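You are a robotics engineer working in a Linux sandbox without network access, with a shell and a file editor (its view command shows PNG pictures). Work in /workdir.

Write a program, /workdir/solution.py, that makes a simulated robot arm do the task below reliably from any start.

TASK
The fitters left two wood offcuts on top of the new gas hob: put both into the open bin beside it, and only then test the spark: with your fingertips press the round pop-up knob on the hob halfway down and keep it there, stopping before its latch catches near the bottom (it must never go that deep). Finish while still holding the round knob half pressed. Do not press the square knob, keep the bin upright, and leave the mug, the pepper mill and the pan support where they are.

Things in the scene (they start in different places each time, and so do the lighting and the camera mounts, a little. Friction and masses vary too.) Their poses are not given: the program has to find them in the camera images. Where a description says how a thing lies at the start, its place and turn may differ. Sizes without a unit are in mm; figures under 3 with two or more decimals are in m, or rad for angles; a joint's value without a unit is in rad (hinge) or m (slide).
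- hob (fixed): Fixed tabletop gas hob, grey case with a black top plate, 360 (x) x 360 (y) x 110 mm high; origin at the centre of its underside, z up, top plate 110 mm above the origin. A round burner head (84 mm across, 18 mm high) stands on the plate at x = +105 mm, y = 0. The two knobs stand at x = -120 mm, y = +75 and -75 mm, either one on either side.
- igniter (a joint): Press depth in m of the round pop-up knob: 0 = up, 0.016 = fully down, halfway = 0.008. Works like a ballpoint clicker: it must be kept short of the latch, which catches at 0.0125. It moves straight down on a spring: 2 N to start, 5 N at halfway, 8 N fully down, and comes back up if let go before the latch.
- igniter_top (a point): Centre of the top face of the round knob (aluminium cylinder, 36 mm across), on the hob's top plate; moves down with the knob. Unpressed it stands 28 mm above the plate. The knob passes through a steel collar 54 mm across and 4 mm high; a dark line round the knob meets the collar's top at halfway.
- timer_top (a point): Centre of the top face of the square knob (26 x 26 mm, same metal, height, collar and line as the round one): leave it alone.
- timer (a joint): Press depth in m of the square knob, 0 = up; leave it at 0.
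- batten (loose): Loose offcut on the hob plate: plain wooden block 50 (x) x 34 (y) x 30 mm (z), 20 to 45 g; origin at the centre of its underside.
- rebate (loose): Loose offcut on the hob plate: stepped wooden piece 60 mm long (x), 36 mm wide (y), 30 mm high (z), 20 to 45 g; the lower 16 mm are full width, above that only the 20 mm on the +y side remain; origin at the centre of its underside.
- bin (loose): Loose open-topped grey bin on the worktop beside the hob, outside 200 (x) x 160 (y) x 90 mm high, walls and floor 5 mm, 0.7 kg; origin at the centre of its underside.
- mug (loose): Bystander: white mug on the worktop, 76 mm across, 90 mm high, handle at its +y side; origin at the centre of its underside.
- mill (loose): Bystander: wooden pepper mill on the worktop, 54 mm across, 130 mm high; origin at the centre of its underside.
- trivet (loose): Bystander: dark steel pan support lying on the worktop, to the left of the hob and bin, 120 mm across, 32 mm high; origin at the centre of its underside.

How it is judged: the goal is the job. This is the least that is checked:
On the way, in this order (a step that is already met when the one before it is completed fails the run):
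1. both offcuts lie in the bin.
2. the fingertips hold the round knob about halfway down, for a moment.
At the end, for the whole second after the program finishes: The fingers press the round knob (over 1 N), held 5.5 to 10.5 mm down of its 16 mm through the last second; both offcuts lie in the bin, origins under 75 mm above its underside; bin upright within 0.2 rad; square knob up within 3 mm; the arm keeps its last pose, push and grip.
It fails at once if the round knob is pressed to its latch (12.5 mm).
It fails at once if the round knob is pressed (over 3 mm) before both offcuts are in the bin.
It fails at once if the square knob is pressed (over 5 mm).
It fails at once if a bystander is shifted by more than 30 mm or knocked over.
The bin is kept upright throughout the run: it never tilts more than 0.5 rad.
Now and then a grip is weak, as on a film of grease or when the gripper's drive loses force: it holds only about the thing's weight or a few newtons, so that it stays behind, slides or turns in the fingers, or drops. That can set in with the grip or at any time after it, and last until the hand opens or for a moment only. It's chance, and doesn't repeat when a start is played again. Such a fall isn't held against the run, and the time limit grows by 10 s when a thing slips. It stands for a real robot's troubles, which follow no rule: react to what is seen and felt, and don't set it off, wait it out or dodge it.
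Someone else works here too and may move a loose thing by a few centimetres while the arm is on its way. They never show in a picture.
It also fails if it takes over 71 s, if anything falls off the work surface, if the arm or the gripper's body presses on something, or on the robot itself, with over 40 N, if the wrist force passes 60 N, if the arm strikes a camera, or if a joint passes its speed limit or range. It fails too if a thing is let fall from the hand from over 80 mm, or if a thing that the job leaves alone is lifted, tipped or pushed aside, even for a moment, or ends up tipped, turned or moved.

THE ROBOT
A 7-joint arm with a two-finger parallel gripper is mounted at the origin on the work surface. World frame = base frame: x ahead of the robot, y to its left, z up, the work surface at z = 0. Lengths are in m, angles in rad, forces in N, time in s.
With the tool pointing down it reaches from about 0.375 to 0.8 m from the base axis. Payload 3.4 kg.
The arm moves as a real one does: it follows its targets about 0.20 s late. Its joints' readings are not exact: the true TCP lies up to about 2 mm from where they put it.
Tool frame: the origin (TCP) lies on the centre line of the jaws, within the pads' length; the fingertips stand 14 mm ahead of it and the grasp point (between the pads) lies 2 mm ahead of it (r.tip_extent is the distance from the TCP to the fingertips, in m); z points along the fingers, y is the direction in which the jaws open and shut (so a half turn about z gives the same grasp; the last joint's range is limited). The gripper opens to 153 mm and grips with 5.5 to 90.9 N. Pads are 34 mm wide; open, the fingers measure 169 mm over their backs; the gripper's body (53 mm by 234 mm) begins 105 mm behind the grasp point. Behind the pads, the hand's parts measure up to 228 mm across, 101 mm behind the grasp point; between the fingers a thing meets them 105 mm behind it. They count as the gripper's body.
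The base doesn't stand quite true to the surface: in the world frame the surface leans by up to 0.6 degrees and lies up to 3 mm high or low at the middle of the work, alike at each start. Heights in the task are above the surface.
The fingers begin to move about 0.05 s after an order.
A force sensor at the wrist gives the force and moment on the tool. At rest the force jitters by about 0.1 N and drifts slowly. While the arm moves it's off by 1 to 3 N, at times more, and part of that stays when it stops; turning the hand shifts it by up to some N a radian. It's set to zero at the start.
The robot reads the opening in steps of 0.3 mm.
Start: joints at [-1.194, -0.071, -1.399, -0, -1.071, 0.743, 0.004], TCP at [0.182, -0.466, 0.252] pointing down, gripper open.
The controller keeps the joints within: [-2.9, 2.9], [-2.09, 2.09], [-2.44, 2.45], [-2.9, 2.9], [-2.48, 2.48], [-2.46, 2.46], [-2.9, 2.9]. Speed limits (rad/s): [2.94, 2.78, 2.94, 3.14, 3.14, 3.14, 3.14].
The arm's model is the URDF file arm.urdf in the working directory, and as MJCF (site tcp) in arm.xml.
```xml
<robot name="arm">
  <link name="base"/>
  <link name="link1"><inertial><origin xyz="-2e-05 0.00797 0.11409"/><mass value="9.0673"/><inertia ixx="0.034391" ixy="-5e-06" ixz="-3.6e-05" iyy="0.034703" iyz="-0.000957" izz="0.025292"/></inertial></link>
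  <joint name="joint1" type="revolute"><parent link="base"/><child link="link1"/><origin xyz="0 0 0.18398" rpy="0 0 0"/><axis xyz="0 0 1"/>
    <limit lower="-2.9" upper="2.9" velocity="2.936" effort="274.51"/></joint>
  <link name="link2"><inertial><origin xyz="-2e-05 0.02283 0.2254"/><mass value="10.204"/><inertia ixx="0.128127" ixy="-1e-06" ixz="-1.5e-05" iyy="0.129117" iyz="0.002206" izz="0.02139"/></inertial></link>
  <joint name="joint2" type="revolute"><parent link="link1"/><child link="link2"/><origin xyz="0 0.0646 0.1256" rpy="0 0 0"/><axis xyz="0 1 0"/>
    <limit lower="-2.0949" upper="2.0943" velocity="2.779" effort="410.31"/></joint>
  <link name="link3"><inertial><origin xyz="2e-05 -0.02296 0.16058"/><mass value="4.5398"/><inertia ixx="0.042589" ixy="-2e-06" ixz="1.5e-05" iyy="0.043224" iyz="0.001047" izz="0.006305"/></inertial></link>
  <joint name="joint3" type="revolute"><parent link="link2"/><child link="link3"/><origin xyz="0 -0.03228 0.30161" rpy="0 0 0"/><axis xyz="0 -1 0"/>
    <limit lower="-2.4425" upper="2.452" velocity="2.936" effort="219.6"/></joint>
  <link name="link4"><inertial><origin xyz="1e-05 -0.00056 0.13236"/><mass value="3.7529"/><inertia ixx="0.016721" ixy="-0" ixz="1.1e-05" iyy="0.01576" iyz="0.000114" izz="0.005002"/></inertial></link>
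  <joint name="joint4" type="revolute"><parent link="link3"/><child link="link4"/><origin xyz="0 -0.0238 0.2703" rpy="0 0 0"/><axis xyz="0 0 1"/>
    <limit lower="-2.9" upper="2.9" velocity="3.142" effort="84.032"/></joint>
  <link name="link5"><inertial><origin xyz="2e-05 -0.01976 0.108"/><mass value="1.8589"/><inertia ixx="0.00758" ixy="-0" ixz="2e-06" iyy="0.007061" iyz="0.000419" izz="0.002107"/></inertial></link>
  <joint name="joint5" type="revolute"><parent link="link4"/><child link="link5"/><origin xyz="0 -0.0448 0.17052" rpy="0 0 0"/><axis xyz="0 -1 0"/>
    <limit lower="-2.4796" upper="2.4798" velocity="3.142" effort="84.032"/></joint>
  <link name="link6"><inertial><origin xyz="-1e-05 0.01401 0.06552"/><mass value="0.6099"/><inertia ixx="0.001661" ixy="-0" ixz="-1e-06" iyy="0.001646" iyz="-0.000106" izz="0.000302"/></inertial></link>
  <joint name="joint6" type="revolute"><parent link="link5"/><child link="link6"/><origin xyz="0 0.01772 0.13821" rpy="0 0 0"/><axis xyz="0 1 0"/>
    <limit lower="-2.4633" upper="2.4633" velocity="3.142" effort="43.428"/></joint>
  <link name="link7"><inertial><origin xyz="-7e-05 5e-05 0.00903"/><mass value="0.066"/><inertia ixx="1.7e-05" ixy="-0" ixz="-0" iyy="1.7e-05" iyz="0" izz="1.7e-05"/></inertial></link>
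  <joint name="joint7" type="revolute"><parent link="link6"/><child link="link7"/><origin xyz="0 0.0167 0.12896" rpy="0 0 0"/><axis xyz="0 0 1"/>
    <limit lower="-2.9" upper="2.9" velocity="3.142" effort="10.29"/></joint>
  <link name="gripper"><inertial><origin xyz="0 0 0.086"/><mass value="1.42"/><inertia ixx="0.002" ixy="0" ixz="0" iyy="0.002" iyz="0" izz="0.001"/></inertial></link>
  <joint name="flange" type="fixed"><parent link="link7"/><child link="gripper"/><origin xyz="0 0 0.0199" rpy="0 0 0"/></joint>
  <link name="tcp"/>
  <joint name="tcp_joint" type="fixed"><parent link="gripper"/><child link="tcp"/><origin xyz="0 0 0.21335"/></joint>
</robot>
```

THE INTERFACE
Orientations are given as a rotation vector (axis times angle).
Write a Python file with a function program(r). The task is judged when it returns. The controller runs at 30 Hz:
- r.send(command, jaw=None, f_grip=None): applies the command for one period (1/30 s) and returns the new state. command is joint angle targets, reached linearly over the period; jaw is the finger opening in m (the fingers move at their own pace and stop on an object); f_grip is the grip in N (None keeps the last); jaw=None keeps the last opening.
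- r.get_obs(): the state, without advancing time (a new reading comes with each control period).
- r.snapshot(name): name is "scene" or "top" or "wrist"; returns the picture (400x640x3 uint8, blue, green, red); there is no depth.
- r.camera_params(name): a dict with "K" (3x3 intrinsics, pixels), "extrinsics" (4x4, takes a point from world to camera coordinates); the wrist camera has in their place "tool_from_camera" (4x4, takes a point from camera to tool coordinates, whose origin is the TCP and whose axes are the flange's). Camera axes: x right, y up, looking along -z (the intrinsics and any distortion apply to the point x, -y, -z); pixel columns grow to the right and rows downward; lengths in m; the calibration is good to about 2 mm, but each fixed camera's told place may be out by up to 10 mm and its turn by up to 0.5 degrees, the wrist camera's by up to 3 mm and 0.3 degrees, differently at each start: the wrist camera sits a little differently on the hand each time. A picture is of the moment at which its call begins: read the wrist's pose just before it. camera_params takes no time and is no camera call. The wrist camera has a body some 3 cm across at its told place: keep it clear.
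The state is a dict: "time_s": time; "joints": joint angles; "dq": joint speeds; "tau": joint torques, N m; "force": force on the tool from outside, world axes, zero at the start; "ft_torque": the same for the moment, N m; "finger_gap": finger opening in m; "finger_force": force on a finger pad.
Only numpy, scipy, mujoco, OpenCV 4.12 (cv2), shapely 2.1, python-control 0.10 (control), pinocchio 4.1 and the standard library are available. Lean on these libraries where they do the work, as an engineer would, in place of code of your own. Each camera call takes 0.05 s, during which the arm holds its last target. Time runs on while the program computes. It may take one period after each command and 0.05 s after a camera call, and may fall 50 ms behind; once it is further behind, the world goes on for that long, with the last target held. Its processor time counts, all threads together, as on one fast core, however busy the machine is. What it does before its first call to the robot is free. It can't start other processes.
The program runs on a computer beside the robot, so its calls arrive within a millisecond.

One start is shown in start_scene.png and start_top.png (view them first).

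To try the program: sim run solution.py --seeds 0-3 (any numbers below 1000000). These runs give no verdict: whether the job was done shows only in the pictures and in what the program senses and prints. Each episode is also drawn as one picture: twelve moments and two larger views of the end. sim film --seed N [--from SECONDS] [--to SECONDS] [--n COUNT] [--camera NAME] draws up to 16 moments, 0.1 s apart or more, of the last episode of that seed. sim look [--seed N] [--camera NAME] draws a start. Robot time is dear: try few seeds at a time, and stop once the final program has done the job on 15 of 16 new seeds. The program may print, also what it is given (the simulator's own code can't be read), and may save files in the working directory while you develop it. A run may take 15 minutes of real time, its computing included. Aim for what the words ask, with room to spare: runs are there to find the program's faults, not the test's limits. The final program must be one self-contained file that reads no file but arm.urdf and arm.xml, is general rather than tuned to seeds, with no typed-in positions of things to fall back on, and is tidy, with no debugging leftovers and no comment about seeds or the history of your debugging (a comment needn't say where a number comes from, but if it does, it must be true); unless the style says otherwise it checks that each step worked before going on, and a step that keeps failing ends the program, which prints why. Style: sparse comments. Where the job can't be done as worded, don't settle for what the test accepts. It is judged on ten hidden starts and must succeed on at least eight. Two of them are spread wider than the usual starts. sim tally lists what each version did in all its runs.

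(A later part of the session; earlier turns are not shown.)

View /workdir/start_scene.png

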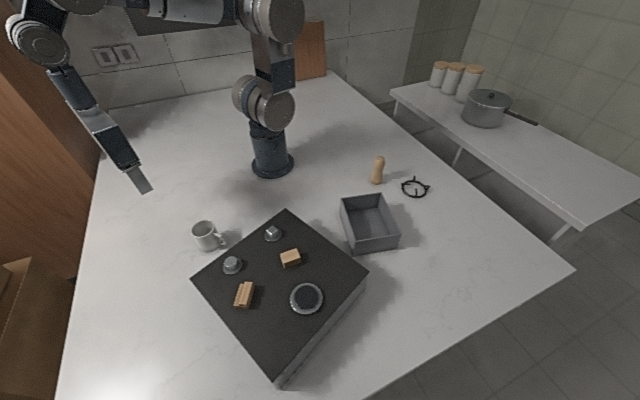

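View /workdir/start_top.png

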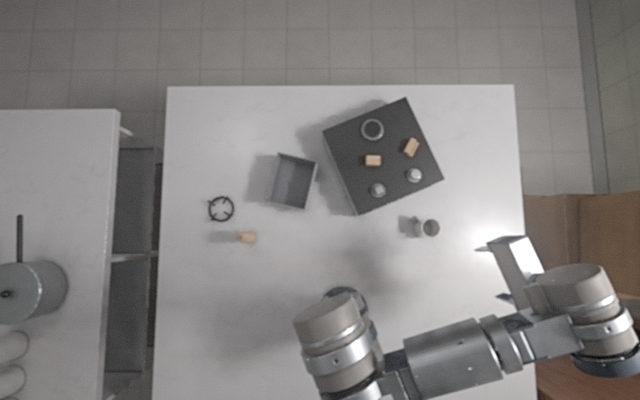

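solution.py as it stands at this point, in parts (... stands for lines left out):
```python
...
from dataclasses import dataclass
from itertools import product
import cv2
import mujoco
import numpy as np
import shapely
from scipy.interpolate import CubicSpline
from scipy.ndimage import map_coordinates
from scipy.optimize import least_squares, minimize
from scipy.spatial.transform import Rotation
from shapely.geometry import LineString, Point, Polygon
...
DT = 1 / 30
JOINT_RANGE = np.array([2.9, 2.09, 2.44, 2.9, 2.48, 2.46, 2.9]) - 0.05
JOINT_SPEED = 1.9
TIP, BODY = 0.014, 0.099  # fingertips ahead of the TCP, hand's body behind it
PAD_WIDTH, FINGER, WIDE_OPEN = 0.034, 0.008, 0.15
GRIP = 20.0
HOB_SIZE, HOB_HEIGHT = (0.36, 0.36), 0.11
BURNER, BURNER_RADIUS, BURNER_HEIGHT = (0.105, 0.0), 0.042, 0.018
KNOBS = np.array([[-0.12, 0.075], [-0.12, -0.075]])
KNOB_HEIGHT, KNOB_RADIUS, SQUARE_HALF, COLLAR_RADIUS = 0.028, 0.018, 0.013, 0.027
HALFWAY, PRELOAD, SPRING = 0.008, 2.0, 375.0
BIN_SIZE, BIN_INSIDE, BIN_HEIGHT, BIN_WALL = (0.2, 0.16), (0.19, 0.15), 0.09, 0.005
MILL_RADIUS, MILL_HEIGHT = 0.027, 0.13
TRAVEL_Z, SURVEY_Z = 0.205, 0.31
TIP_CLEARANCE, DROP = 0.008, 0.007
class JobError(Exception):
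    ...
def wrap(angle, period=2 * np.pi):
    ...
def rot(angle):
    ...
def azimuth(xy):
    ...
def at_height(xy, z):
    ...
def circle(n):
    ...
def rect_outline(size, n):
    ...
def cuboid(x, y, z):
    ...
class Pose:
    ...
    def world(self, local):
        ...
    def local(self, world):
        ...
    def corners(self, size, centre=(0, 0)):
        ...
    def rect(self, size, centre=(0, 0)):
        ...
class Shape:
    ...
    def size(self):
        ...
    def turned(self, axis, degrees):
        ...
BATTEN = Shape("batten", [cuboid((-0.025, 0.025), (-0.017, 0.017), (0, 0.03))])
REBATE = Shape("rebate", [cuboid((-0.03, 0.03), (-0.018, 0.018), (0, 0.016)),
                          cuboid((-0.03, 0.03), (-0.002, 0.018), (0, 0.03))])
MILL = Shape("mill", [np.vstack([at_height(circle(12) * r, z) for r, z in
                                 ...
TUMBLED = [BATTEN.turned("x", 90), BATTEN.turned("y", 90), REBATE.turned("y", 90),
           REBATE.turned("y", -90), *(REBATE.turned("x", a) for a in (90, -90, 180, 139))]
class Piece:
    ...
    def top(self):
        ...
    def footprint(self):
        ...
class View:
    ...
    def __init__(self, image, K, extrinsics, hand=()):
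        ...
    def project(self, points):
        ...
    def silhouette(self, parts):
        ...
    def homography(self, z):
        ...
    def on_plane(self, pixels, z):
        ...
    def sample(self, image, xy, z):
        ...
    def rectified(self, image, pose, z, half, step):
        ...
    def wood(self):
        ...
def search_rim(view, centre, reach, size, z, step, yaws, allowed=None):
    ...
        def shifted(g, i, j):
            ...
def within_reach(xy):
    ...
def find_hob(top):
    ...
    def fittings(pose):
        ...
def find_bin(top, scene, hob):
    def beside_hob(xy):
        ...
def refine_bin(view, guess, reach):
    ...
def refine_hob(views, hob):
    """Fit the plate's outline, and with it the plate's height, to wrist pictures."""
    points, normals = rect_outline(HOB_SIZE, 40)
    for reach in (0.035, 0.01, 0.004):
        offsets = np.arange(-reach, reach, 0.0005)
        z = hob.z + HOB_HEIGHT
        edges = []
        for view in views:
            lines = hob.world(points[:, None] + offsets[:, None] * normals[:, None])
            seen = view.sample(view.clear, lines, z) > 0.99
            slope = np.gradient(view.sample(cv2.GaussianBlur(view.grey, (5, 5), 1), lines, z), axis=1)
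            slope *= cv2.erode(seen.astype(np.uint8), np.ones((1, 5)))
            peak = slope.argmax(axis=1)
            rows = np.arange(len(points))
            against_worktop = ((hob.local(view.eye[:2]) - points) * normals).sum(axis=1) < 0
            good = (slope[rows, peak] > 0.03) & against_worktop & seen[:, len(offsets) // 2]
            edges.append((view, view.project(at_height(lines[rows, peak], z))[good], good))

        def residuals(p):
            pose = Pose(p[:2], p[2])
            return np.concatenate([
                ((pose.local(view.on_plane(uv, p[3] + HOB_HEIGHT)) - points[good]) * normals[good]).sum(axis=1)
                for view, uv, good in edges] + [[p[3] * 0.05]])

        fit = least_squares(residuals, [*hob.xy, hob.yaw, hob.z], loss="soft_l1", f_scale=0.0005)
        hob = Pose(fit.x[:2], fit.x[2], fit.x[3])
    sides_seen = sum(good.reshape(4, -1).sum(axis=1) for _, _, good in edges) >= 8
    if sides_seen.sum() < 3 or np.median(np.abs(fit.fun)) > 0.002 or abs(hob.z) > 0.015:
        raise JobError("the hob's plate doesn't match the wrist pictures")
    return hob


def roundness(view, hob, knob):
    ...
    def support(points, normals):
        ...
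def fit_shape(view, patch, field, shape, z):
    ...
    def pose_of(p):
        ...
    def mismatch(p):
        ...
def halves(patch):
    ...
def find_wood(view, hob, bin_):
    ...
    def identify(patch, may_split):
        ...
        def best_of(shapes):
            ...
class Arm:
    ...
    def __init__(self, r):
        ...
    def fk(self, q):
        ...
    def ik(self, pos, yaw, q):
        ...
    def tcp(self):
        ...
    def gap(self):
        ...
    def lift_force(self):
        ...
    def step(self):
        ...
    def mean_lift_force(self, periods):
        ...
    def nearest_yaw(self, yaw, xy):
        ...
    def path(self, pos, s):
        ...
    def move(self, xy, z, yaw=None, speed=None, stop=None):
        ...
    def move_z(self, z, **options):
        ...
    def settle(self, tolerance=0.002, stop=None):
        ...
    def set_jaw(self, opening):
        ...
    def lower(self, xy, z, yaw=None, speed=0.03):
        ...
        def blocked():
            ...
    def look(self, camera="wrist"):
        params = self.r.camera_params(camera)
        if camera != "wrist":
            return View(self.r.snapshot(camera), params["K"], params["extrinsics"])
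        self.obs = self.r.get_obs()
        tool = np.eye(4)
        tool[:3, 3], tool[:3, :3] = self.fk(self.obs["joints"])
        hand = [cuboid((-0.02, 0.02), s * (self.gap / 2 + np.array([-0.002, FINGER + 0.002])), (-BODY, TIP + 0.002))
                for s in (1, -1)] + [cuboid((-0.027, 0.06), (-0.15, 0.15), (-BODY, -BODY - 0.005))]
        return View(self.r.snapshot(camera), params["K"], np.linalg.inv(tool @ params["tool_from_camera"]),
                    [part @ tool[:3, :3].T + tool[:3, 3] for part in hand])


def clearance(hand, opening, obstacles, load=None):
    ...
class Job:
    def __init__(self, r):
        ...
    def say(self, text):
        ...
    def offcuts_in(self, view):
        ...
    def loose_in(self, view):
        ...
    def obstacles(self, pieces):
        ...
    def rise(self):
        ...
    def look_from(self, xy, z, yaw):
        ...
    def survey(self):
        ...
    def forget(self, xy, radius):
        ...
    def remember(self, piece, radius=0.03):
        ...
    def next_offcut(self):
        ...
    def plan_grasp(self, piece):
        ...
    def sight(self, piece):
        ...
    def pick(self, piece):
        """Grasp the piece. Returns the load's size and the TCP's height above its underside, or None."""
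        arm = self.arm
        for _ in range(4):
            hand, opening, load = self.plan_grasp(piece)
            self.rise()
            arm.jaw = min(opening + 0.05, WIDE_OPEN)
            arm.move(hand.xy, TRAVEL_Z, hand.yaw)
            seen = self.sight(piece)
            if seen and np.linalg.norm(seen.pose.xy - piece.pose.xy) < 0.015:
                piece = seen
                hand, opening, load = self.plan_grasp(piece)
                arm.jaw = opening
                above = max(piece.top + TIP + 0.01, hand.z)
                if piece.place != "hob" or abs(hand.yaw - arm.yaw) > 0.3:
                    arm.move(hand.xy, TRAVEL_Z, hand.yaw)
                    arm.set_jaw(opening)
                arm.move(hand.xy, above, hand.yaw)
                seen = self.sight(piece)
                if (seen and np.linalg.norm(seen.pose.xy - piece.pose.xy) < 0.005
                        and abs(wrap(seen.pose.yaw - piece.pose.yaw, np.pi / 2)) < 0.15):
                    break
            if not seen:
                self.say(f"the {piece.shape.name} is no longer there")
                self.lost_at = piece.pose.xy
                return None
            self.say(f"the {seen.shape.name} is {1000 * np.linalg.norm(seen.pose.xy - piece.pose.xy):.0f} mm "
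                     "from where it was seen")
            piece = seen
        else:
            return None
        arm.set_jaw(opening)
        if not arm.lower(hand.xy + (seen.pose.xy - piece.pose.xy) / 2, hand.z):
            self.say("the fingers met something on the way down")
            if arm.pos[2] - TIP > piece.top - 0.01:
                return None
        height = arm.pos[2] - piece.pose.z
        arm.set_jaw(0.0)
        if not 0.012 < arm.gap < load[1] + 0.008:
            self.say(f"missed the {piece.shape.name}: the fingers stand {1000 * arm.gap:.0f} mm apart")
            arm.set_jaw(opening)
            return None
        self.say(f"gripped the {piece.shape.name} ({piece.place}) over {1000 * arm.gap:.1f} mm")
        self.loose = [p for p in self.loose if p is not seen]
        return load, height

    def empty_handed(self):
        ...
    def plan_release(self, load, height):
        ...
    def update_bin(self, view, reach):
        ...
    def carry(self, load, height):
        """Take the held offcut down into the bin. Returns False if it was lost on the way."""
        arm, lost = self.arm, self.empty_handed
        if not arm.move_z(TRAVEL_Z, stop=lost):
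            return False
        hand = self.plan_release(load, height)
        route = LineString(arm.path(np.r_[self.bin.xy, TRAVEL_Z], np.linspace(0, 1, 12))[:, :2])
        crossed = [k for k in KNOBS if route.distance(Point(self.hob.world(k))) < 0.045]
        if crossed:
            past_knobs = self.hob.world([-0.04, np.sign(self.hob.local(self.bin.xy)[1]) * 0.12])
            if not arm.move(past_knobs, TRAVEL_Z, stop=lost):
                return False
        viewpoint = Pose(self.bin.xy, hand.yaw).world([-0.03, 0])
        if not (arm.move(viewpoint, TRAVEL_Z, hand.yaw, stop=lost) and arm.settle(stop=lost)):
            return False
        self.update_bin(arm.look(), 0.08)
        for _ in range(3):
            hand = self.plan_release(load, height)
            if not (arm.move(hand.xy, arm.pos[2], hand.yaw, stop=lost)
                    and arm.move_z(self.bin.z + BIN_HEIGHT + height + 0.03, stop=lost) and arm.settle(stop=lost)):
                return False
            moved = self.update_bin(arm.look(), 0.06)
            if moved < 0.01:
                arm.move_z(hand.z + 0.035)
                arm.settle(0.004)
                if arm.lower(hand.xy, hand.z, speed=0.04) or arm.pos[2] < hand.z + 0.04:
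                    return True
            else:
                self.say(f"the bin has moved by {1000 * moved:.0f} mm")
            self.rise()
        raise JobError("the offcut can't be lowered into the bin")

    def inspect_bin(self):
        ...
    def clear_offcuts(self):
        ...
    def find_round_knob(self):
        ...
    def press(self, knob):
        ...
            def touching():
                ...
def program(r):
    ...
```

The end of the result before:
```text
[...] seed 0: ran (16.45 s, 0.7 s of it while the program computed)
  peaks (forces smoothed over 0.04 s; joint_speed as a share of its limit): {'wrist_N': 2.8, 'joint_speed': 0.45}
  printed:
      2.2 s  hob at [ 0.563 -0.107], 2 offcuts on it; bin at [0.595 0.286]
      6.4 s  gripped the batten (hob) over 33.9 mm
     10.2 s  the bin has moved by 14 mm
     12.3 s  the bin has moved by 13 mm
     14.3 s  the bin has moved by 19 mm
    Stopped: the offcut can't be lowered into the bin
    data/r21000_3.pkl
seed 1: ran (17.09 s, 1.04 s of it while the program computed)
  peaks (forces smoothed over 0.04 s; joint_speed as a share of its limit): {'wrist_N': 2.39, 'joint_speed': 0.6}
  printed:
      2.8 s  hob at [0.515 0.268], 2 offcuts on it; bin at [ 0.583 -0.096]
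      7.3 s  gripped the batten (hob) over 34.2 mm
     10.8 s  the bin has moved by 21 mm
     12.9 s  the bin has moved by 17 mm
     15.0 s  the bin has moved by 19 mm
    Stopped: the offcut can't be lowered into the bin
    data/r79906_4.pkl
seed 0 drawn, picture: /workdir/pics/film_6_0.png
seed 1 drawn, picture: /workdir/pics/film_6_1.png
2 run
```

```bash
cd /workdir; cat > show.py <<'E'
from solution import *
import solution as S, pickle, sys
np.set_printoptions(precision=4,suppress=True,linewidth=160)
def load(f):
    R=pickle.load(open(f,'rb'));V=[]
    for t,c,d in R['views']:
        v=View.__new__(View);v.__dict__.update(d);v.grey=np.log(cv2.cvtColor(v.image,cv2.COLOR_BGR2GRAY).astype(np.float32)+10);v.t=t;v.cam=c;V.append(v)
    return V,np.array(R['log'])
def sheet(ims,name='m.png',n=4,sc=.75):
    ims=[cv2.resize(i,None,fx=sc,fy=sc,interpolation=cv2.INTER_AREA) for i in ims];ims+=[ims[0]*0]*(-len(ims)%n)
    cv2.imwrite(name,np.vstack([np.hstack(ims[i:i+n]) for i in range(0,len(ims),n)]))
def annotate(V):
    hob=find_hob(V[0]);b=find_bin(V[0],V[1],hob);hob=refine_hob([V[2]],hob);b.z=hob.z;o=[]
    for v in V[2:]:
        im=v.image.copy()
        if v.cam=='wrist' and np.linalg.norm(v.eye[:2]-b.xy)<.15:
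            p=refine_bin(v,b,.08)
            if p: b=p;cv2.polylines(im,[v.project(at_height(b.corners(BIN_SIZE),b.z+.09)).round().astype(np.int32)],1,(0,0,255))
        for p in find_wood(v,hob,b):
            c=v.project(at_height(p.pose.corners(p.shape.size[:2]),p.top)).round().astype(np.int32)
            cv2.polylines(im,[c],1,(0,255,0));cv2.putText(im,'%s%s %.2f %s'%(p.shape.name[0],'T'*(p.shape in TUMBLED),p.fit,p.place),c.min(0),0,.55,(0,255,255),1)
        cv2.putText(im,'%.1f'%v.t,(5,25),0,.8,(0,0,255),2);o.append(im)
    return o
if __name__=='__main__':
    sheet(sum([annotate(load(f)[0]) for f in sys.argv[1:]],[]))
E
python3 show.py data/r21000_3.pkl data/r79906_4.pkl
```

View /workdir/m.png

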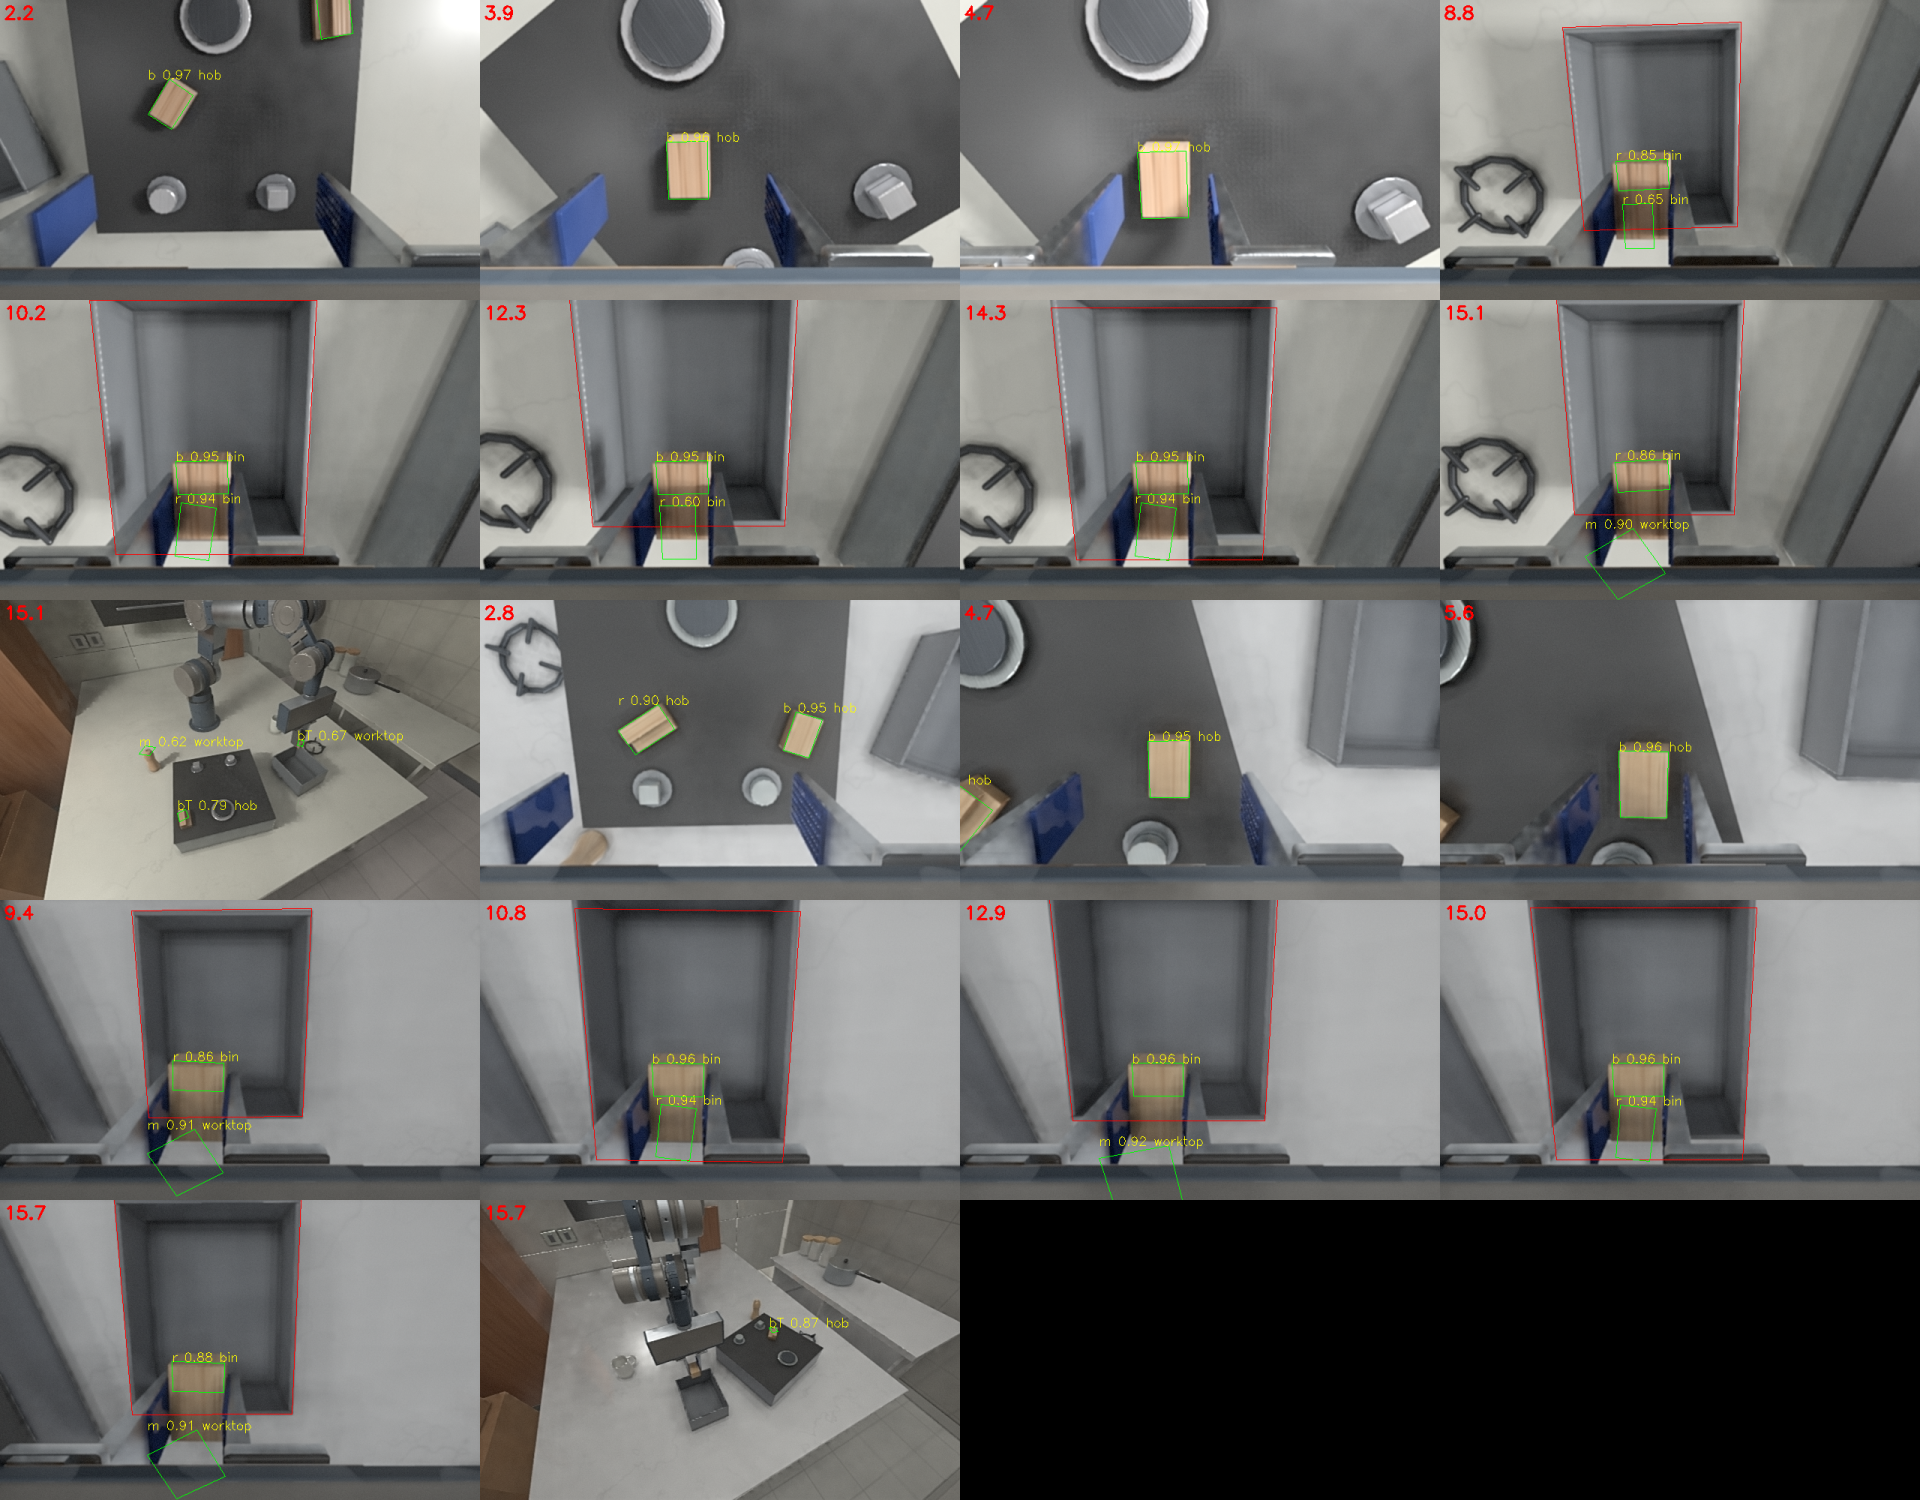

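```bash
cd /workdir; cat > ed.py <<'E'
s=open('solution.py').read()
def rep(a,b):
    global s
    assert s.count(a)==1,a
    s=s.replace(a,b)
def between(a,b,new):
    global s
    i=s.index(a);j=s.index(b,i);s=s[:i]+new+s[j:]
def save(): open('solution.py','w').write(s)
E
python3 - <<'E'
exec(open('ed.py').read())
between("        viewpoint = Pose(self.bin.xy","        raise JobError(\"the offcut can't",'''        for _ in range(4):
            viewpoint = Pose(self.bin.xy, hand.yaw).world([-0.02, 0])
            if not (arm.move(viewpoint, TRAVEL_Z, hand.yaw, stop=lost) and arm.settle(stop=lost)):
                return False
            moved = self.update_bin(arm.look(), 0.08)
            hand = self.plan_release(load, height)
            if moved > 0.025:
                self.say(f"the bin is {1000 * moved:.0f} mm from where it was seen")
                continue
            rim = self.bin.z + BIN_HEIGHT + height
            if not (arm.move(hand.xy, rim + 0.045, hand.yaw, stop=lost) and arm.move_z(rim + 0.012, stop=lost)
                    and arm.settle(0.004, lost)):
                return False
            if arm.lower(hand.xy, hand.z, speed=0.045) or arm.pos[2] < hand.z + 0.04:
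                return True
            self.say("the offcut met something on the way into the bin")
            self.rise()
''')
rep('''        return View(self.r.snapshot(camera), params["K"], np.linalg''','''        if self.jaw == 0:
            hand.append(cuboid((-0.033, 0.033), (-self.gap / 2, self.gap / 2), (-0.01, TIP + TIP_CLEARANCE)))
        return View(self.r.snapshot(camera), params["K"], np.linalg''')
save()
E
cat solution.py rec.py > dev.py; sim run dev.py --seeds 0-3
```

```text
seed 0: ran (35.77 s, 1.07 s of it while the program computed)
  peaks (forces smoothed over 0.04 s; joint_speed as a share of its limit): {'wrist_N': 4.93, 'joint_speed': 0.45}
  printed:
      2.4 s  hob at [ 0.563 -0.107], 2 offcuts on it; bin at [0.595 0.286]
      6.8 s  gripped the batten (hob) over 33.9 mm
     14.8 s  1 in the bin at [[-0.04, -0.005]]
     19.3 s  gripped the rebate (hob) over 59.9 mm
     27.8 s  2 in the bin at [[-0.041, -0.005], [0.047, -0.0]]
     29.3 s  the round knob is the left one: [ 0.39 -0.16]
     34.4 s  knob met +2.0 mm from where it was seen; 7.9 mm down by travel, 7.0 mm by force (4.6 N)
     34.4 s  done: holding the round knob half pressed
    data/r21000_7.pkl
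seed 1: ran (34.77 s, 0.87 s of it while the program computed)
  peaks (forces smoothed over 0.04 s; joint_speed as a share of its limit): {'wrist_N': 4.96, 'joint_speed': 0.6}
  printed:
      2.7 s  hob at [0.515 0.268], 2 offcuts on it; bin at [ 0.583 -0.096]
      7.1 s  gripped the batten (hob) over 33.9 mm
     14.8 s  1 in the bin at [[-0.046, 0.001]]
     19.0 s  gripped the rebate (hob) over 59.9 mm
     27.0 s  2 in the bin at [[-0.044, 0.001], [0.032, 0.002]]
     28.6 s  the round knob is the right one: [-0.24  0.4 ]
     33.4 s  knob met +3.3 mm from where it was seen; 7.9 mm down by travel, 8.1 mm by force (5.0 N)
     33.4 s  done: holding the round knob half pressed
    data/r79906_5.pkl
seed 2: ran (34.78 s, 0.88 s of it while the program computed)
  peaks (forces smoothed over 0.04 s; joint_speed as a share of its limit): {'wrist_N': 4.95, 'joint_speed': 0.53}; upsets: ['bin was moved 19 mm at 8.5 s']
  printed:
      2.4 s  hob at [ 0.616 -0.24 ], 2 offcuts on it; bin at [0.527 0.111]
      6.7 s  gripped the rebate (hob) over 59.9 mm
     14.8 s  1 in the bin at [[-0.043, -0.001]]
     19.1 s  gripped the batten (hob) over 33.9 mm
     27.2 s  2 in the bin at [[-0.043, -0.001], [0.029, -0.006]]
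     28.8 s  the round knob is the right one: [-0.18  0.36]
     33.4 s  knob met +4.2 mm from where it was seen; 7.9 mm down by travel, 7.4 mm by force (4.8 N)
     33.4 s  done: holding the round knob half pressed
    data/r72358_6.pkl
seed 3: ran (44.39 s, 0.99 s of it while the program computed)
  peaks (forces smoothed over 0.04 s; joint_speed as a share of its limit): {'wrist_N': 4.99, 'joint_speed': 0.54}; upsets: ['bin was moved 25 mm at 16.1 s']
  printed:
      2.7 s  hob at [0.64  0.169], 2 offcuts on it; bin at [ 0.658 -0.304]
      7.5 s  gripped the rebate (hob) over 59.9 mm
      8.1 s  the rebate slipped out of the fingers
     14.7 s  gripped the rebate (hob) over 59.9 mm
     16.9 s  the bin is 33 mm from where it was seen
     23.2 s  1 in the bin at [[-0.041, 0.0]]
     27.7 s  gripped the batten (hob) over 33.9 mm
     36.3 s  2 in the bin at [[-0.04, 0.0], [0.032, -0.001]]
     38.0 s  the round knob is the left one: [ 0.43 -0.19]
     43.0 s  knob met +2.5 mm from where it was seen; 7.9 mm down by travel, 6.1 mm by force (4.3 N)
     43.0 s  done: holding the round knob half pressed
    data/r9950_8.pkl
seed 0 drawn, picture: /workdir/pics/film_10_0.png
seed 1 drawn, picture: /workdir/pics/film_10_1.png
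seed 2 drawn, picture: /workdir/pics/film_10_2.png
seed 3 drawn, picture: /workdir/pics/film_10_3.png
4 run
```

```bash
cd /workdir; python3 show.py data/r9950_8.pkl; python3 - <<'E'
from show import *
np.set_printoptions(precision=2)
V,L=load('data/r9950_8.pkl')
for l in L[-170::3]: print('%.2f %.2f %.2f'%(l[0],l[3]*1e3,l[6]*1e3),l[7:10])
print()
for l in L[(L[:,0]>7)&(L[:,0]<8.6)]: print('%.2f %.2f %.2f'%(l[0],l[3]*1e3,l[6]*1e3),l[7:10],l[10]*1e3,l[11])
o=[]
for f in ('r21000_7','r79906_5','r72358_6','r9950_8'):
    V,L=load(f'data/{f}.pkl');o.append(cv2.resize(V[-2].image[190:340,190:370],None,fx=2.6,fy=2.6,interpolation=cv2.INTER_CUBIC))
cv2.imwrite('m1.png',np.hstack(o))
E
```

View /workdir/m.png

View /workdir/m1.png

View /workdir/pics/film_10_3.png

```text
37.31 226.40 228.85 [-0.15  3.93  0.95]
37.41 225.62 227.75 [0.56 2.52 0.91]
37.51 225.17 226.81 [-1.25  1.56  1.22]
37.61 225.01 226.11 [-3.4   0.53 -0.54]
37.71 225.00 225.69 [-3.29  0.89  0.26]
37.81 225.00 225.46 [-2.54  0.76  0.19]
37.91 225.00 225.25 [-2.12  0.32 -0.41]
38.01 225.00 224.98 [-2.16 -0.01 -0.2 ]
38.16 224.78 224.74 [-2.35 -0.   -0.32]
38.26 222.21 224.78 [-2.31 -0.59 -0.11]
38.36 215.92 223.96 [-3.22 -0.72 -0.05]
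38.46 206.73 220.51 [-3.04 -0.69  0.55]
38.56 196.72 213.85 [-1.26 -1.74  2.32]
38.66 188.31 204.62 [-2.15 -1.31  0.3 ]
38.76 183.26 195.14 [-3.1   1.19  0.21]
38.86 181.75 187.44 [-2.72  0.32 -0.19]
38.96 181.66 183.30 [-3.    1.48 -0.07]
39.06 179.04 182.27 [-2.    0.54  0.34]
39.16 172.09 181.80 [-2.28 -0.64  0.68]
39.26 164.34 178.82 [-1.06  0.4   0.79]
39.36 160.14 171.72 [-2.03  0.51 -0.11]
39.46 159.72 164.26 [-2.26  0.32 -0.9 ]
39.56 159.72 160.42 [-2.32  0.22 -0.67]
39.66 159.72 159.87 [-2.37  0.18  0.03]
39.76 159.72 159.83 [-2.42 -0.16  0.3 ]
39.86 159.72 159.81 [-2.4  -0.13  0.19]
39.96 159.72 159.81 [-2.44 -0.18  0.23]
40.06 159.39 159.80 [-2.42 -0.12  0.15]
40.16 158.90 159.79 [-2.5  -0.35  0.18]
40.26 158.40 159.60 [-2.41  0.15  0.13]
40.36 157.91 159.32 [-2.55 -0.19 -0.05]
40.46 157.41 158.77 [-2.3  -0.24  0.  ]
40.56 156.92 158.07 [-2.69 -0.48  0.06]
40.66 156.43 157.39 [-2.27 -0.15  0.07]
40.76 155.93 156.88 [-2.72 -0.02 -0.03]
40.86 155.44 156.37 [-2.52  0.36  0.27]
40.96 154.94 155.89 [-2.28  0.13  0.02]
41.06 154.45 155.40 [-2.55  0.06 -0.  ]
41.16 153.95 154.85 [-2.29 -0.2   0.05]
41.26 153.46 154.39 [-2.19 -0.13 -0.06]
41.36 152.97 154.03 [-2.38 -0.42  1.62]
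41.46 152.38 153.61 [-2.77 -0.5   1.84]
41.56 151.78 153.02 [-2.67 -0.06  2.12]
41.66 151.19 152.38 [-2.81 -0.1   2.25]
41.76 150.60 151.79 [-2.82 -0.54  2.56]
41.86 150.01 151.18 [-2.91 -0.73  2.87]
41.96 149.42 150.59 [-2.88 -0.3   3.4 ]
42.06 148.83 150.01 [-3.14 -0.57  3.55]
42.16 148.24 149.42 [-2.88 -0.55  3.47]
42.26 147.65 148.84 [-3.18 -0.76  3.57]
42.36 147.05 148.24 [-3.25 -0.55  3.8 ]
42.46 146.46 147.60 [-2.92 -0.54  3.84]
42.56 146.27 147.05 [-3.16 -0.57  4.28]
42.66 146.27 146.56 [-3.13 -0.3   4.56]
42.76 146.27 146.37 [-3.02 -0.44  4.44]
42.86 146.27 146.37 [-3.25 -0.35  4.41]
42.96 146.27 146.34 [-3.25 -0.36  4.4 ]

7.03 130.94 135.38 [-2.82 -2.46 -0.35] 84.132 0.0
7.07 130.94 134.47 [-2.7  -2.36  0.05] 84.132 0.0
7.10 130.94 133.53 [-2.46 -1.89 -0.47] 84.132 0.0
7.13 130.94 132.73 [-2.36 -2.07 -1.43] 84.132 0.0
7.17 130.94 132.11 [-3.07 -2.19 -0.84] 84.132 0.0
7.20 130.94 131.62 [-2.88 -2.08 -0.55] 84.132 0.0
7.23 130.94 131.33 [-2.52 -2.13 -0.53] 83.106 0.0
7.27 130.94 131.16 [-2.76 -2.02 -0.52] 79.344 0.0
7.30 130.94 131.14 [-2.8  -2.07 -0.47] 73.53 0.0
7.33 130.94 131.14 [-3.04 -2.13 -0.15] 67.03200000000001 0.0
7.37 130.94 131.10 [-3.16 -1.87 -0.38] 59.85 2.7474536653608084
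7.40 130.94 131.09 [-3.03 -2.21  0.21] 59.85 19.999908730387688
7.43 130.94 131.11 [-3.04 -2.07  0.37] 59.85 19.999731704592705
7.47 130.94 131.13 [-3.13 -2.1   0.59] 59.85 20.00001199543476
7.50 131.01 131.11 [-3.12 -2.18  0.85] 59.85 19.99965950846672
7.53 131.49 131.11 [-3.2  -2.18  0.92] 59.85 19.99977372586727
7.57 132.66 131.11 [-3.05 -2.03  0.57] 59.85 15.00319629907608
7.60 134.70 131.09 [-3.06 -2.07  0.1 ] 59.85 4.742559492588043
7.63 137.70 131.09 [-2.85 -2.03 -0.18] 59.85 2.3274112679064274
7.67 141.65 131.13 [-2.61 -2.25 -0.53] 59.85 1.9617701601237059
7.70 146.48 131.38 [-2.89 -2.3  -1.29] 59.85 1.8824465107172728
7.73 152.05 132.25 [-2.92 -2.42 -1.29] 59.85 1.8639131728559732
7.77 158.18 133.86 [-3.27 -2.39 -1.7 ] 59.85 1.8593919184058905
7.80 164.67 136.48 [-3.74 -3.57 -1.37] 59.85 1.858431939035654
7.83 171.27 140.03 [-2.72 -3.2  -1.57] 59.85 1.8586629931814969
7.87 177.75 144.47 [-3.66 -3.2  -0.78] 59.85 1.858134213835001
7.90 183.89 149.73 [-4.19 -2.69  0.57] 59.85 1.8565504811704159
7.93 189.46 155.53 [-4.18 -1.14  0.12] 59.508 0.0
7.97 194.28 161.73 [-3.66 -1.88 -0.02] 47.196000000000005 0.0
8.00 198.23 168.02 [-3.73 -2.22 -0.14] 32.49 0.0
8.03 201.23 174.23 [-3.21 -2.6   0.06] 17.784000000000002 0.0
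8.07 203.28 180.18 [-2.32 -1.93  0.36] 8.892000000000001 0.0
8.10 203.28 185.69 [-2.62 -2.03  0.7 ] 4.446000000000001 0.0
8.13 203.28 190.64 [-3.55 -3.03  0.62] 2.052 0.0
8.17 203.28 194.76 [-2.95 -2.42  0.63] 1.026 0.0
8.20 203.28 197.93 [-3.85 -2.66  0.57] 0.684 0.0
8.23 203.28 200.15 [-3.27 -1.53  0.98] 0.342 0.0
8.27 203.28 201.52 [-3.21 -1.62  1.03] 0.342 0.0
8.30 203.28 202.10 [-3.19 -1.73  0.93] 0.342 0.0
8.33 203.28 202.21 [-2.74 -2.12 -0.33] 0.342 0.0
8.37 203.28 202.23 [-3.09 -2.27  0.02] 0.342 0.0
8.40 203.28 202.26 [-3.08 -2.52 -0.33] 0.342 0.0
8.43 203.29 202.29 [-2.8  -2.27 -0.16] 0.342 0.0
8.47 203.38 202.31 [-2.86 -2.09 -0.43] 0.342 0.0
8.50 203.56 202.34 [-2.93 -2.09 -0.37] 0.342 0.0
8.53 203.82 202.38 [-2.88 -2.07 -0.6 ] 0.342 0.0
8.57 204.14 202.40 [-2.79 -1.95 -0.67] 0.342 0.0
```

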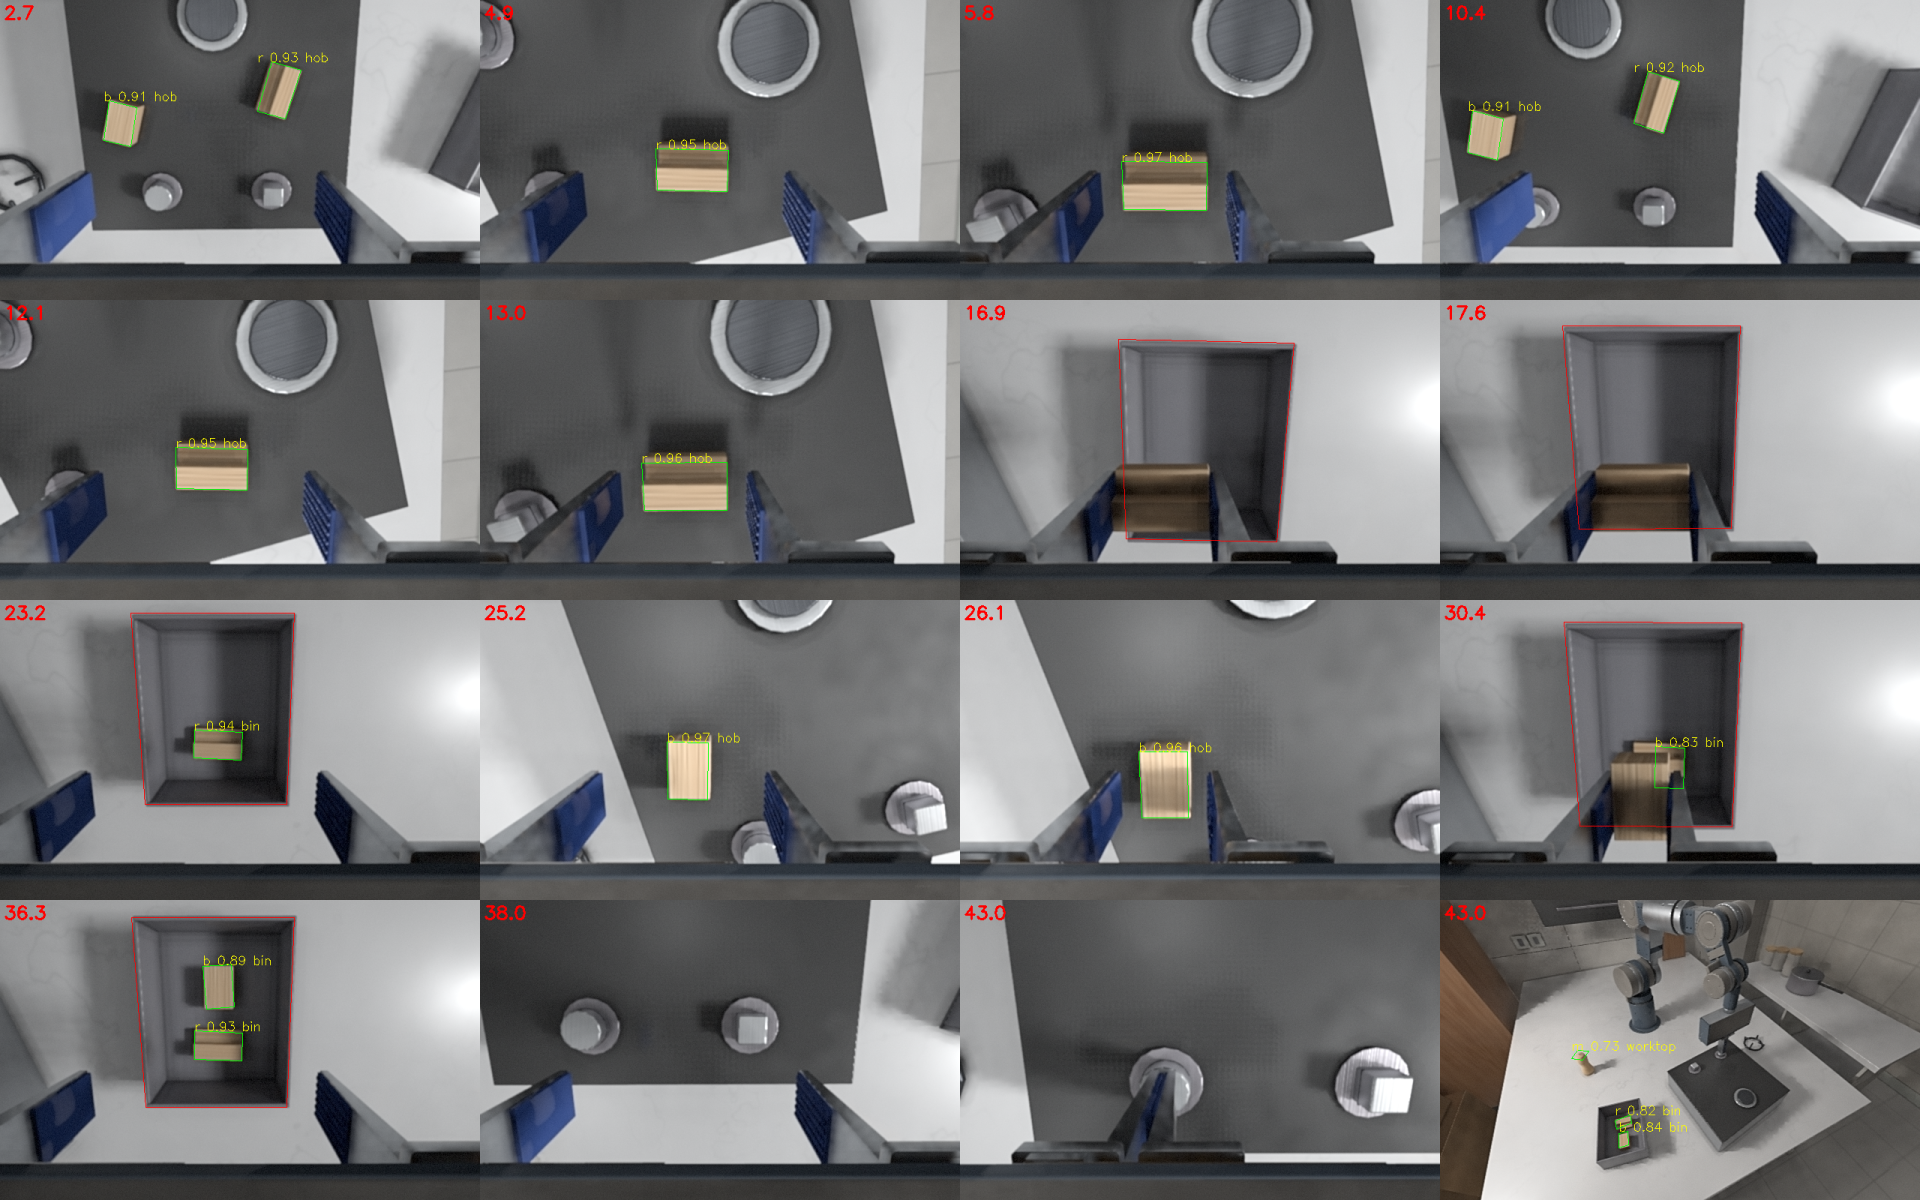

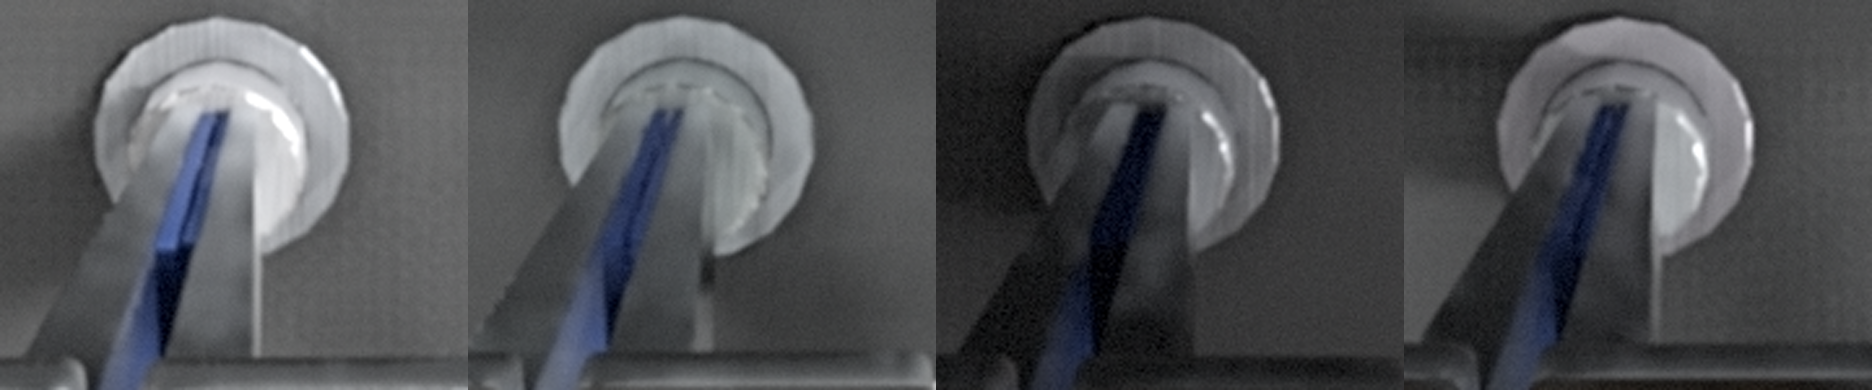

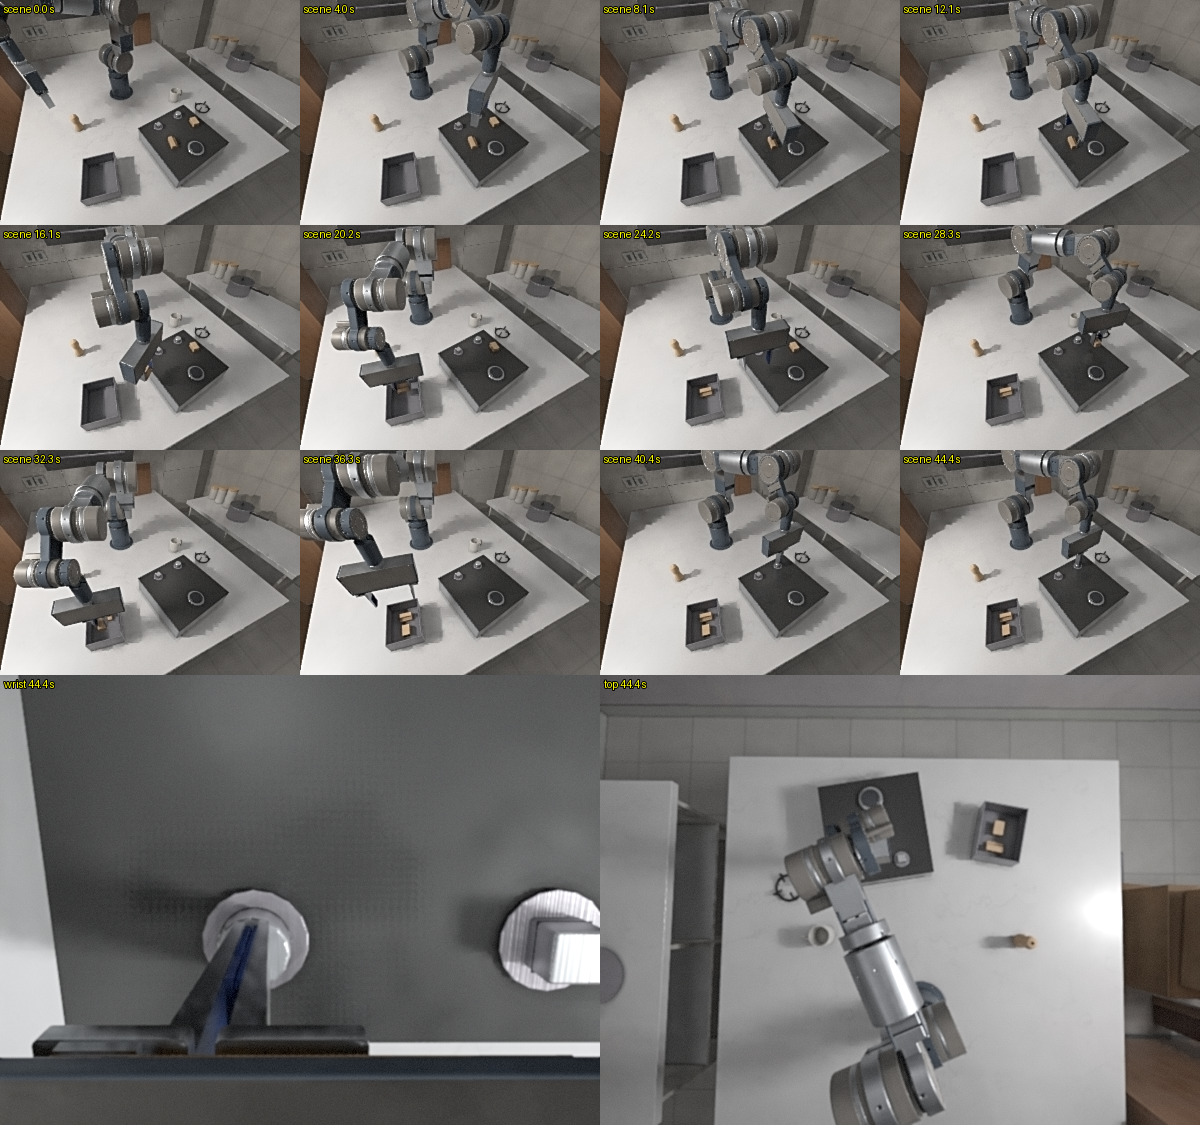

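```bash
cd /workdir; cat > t3.py <<'E'
from show import *
for f in ('r21000_7','r79906_5','r72358_6','r9950_8'):
    V,L=load(f'data/{f}.pkl');hob=find_hob(V[0]);h1=refine_hob([V[2]],hob);h2=refine_hob([V[2],V[-3]],h1)
    c=L[-1,6]+.0079-TIP-.138
    print(f,'felt %.1f survey %.1f both %.1f'%(c*1e3,h1.z*1e3,h2.z*1e3),h1.xy,h2.xy)
E
python3 t3.py; python3 - <<'E'
exec(open('ed.py').read())
rep('''            slope = np.gradient(view.sample(cv2.GaussianBlur(view.grey, (5, 5), 1), lines, z), axis=1)
''','''            profile = view.sample(cv2.GaussianBlur(np.exp(view.grey), (5, 5), 1), lines, z)
            slope = np.gradient(profile, axis=1) / profile.mean(axis=1, keepdims=True)
''')
save()
E
python3 t3.py
```

```text
r21000_7 felt 3.2 survey 0.5 both 1.2 [ 0.5626 -0.1072] [ 0.5629 -0.1076]
r79906_5 felt 2.6 survey -1.1 both -0.7 [0.5149 0.2681] [0.5153 0.2682]
r72358_6 felt 4.2 survey -0.5 both -0.0 [ 0.6159 -0.2402] [ 0.6163 -0.2405]
r9950_8 felt 2.2 survey -1.1 both -0.3 [0.6397 0.1691] [0.6404 0.1689]
r21000_7 felt 3.2 survey 1.1 both 1.6 [ 0.5624 -0.1074] [ 0.5628 -0.1076]
r79906_5 felt 2.6 survey -0.8 both -0.3 [0.5147 0.268 ] [0.5152 0.2681]
r72358_6 felt 4.2 survey -0.1 both 0.4 [ 0.6156 -0.2403] [ 0.616  -0.2405]
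r9950_8 felt 2.2 survey -0.6 both 0.2 [0.6396 0.169 ] [0.6403 0.1689]
/workdir/solution.py:279: RuntimeWarning: invalid value encountered in divide
  slope = np.gradient(profile, axis=1) / profile.mean(axis=1, keepdims=True)
```

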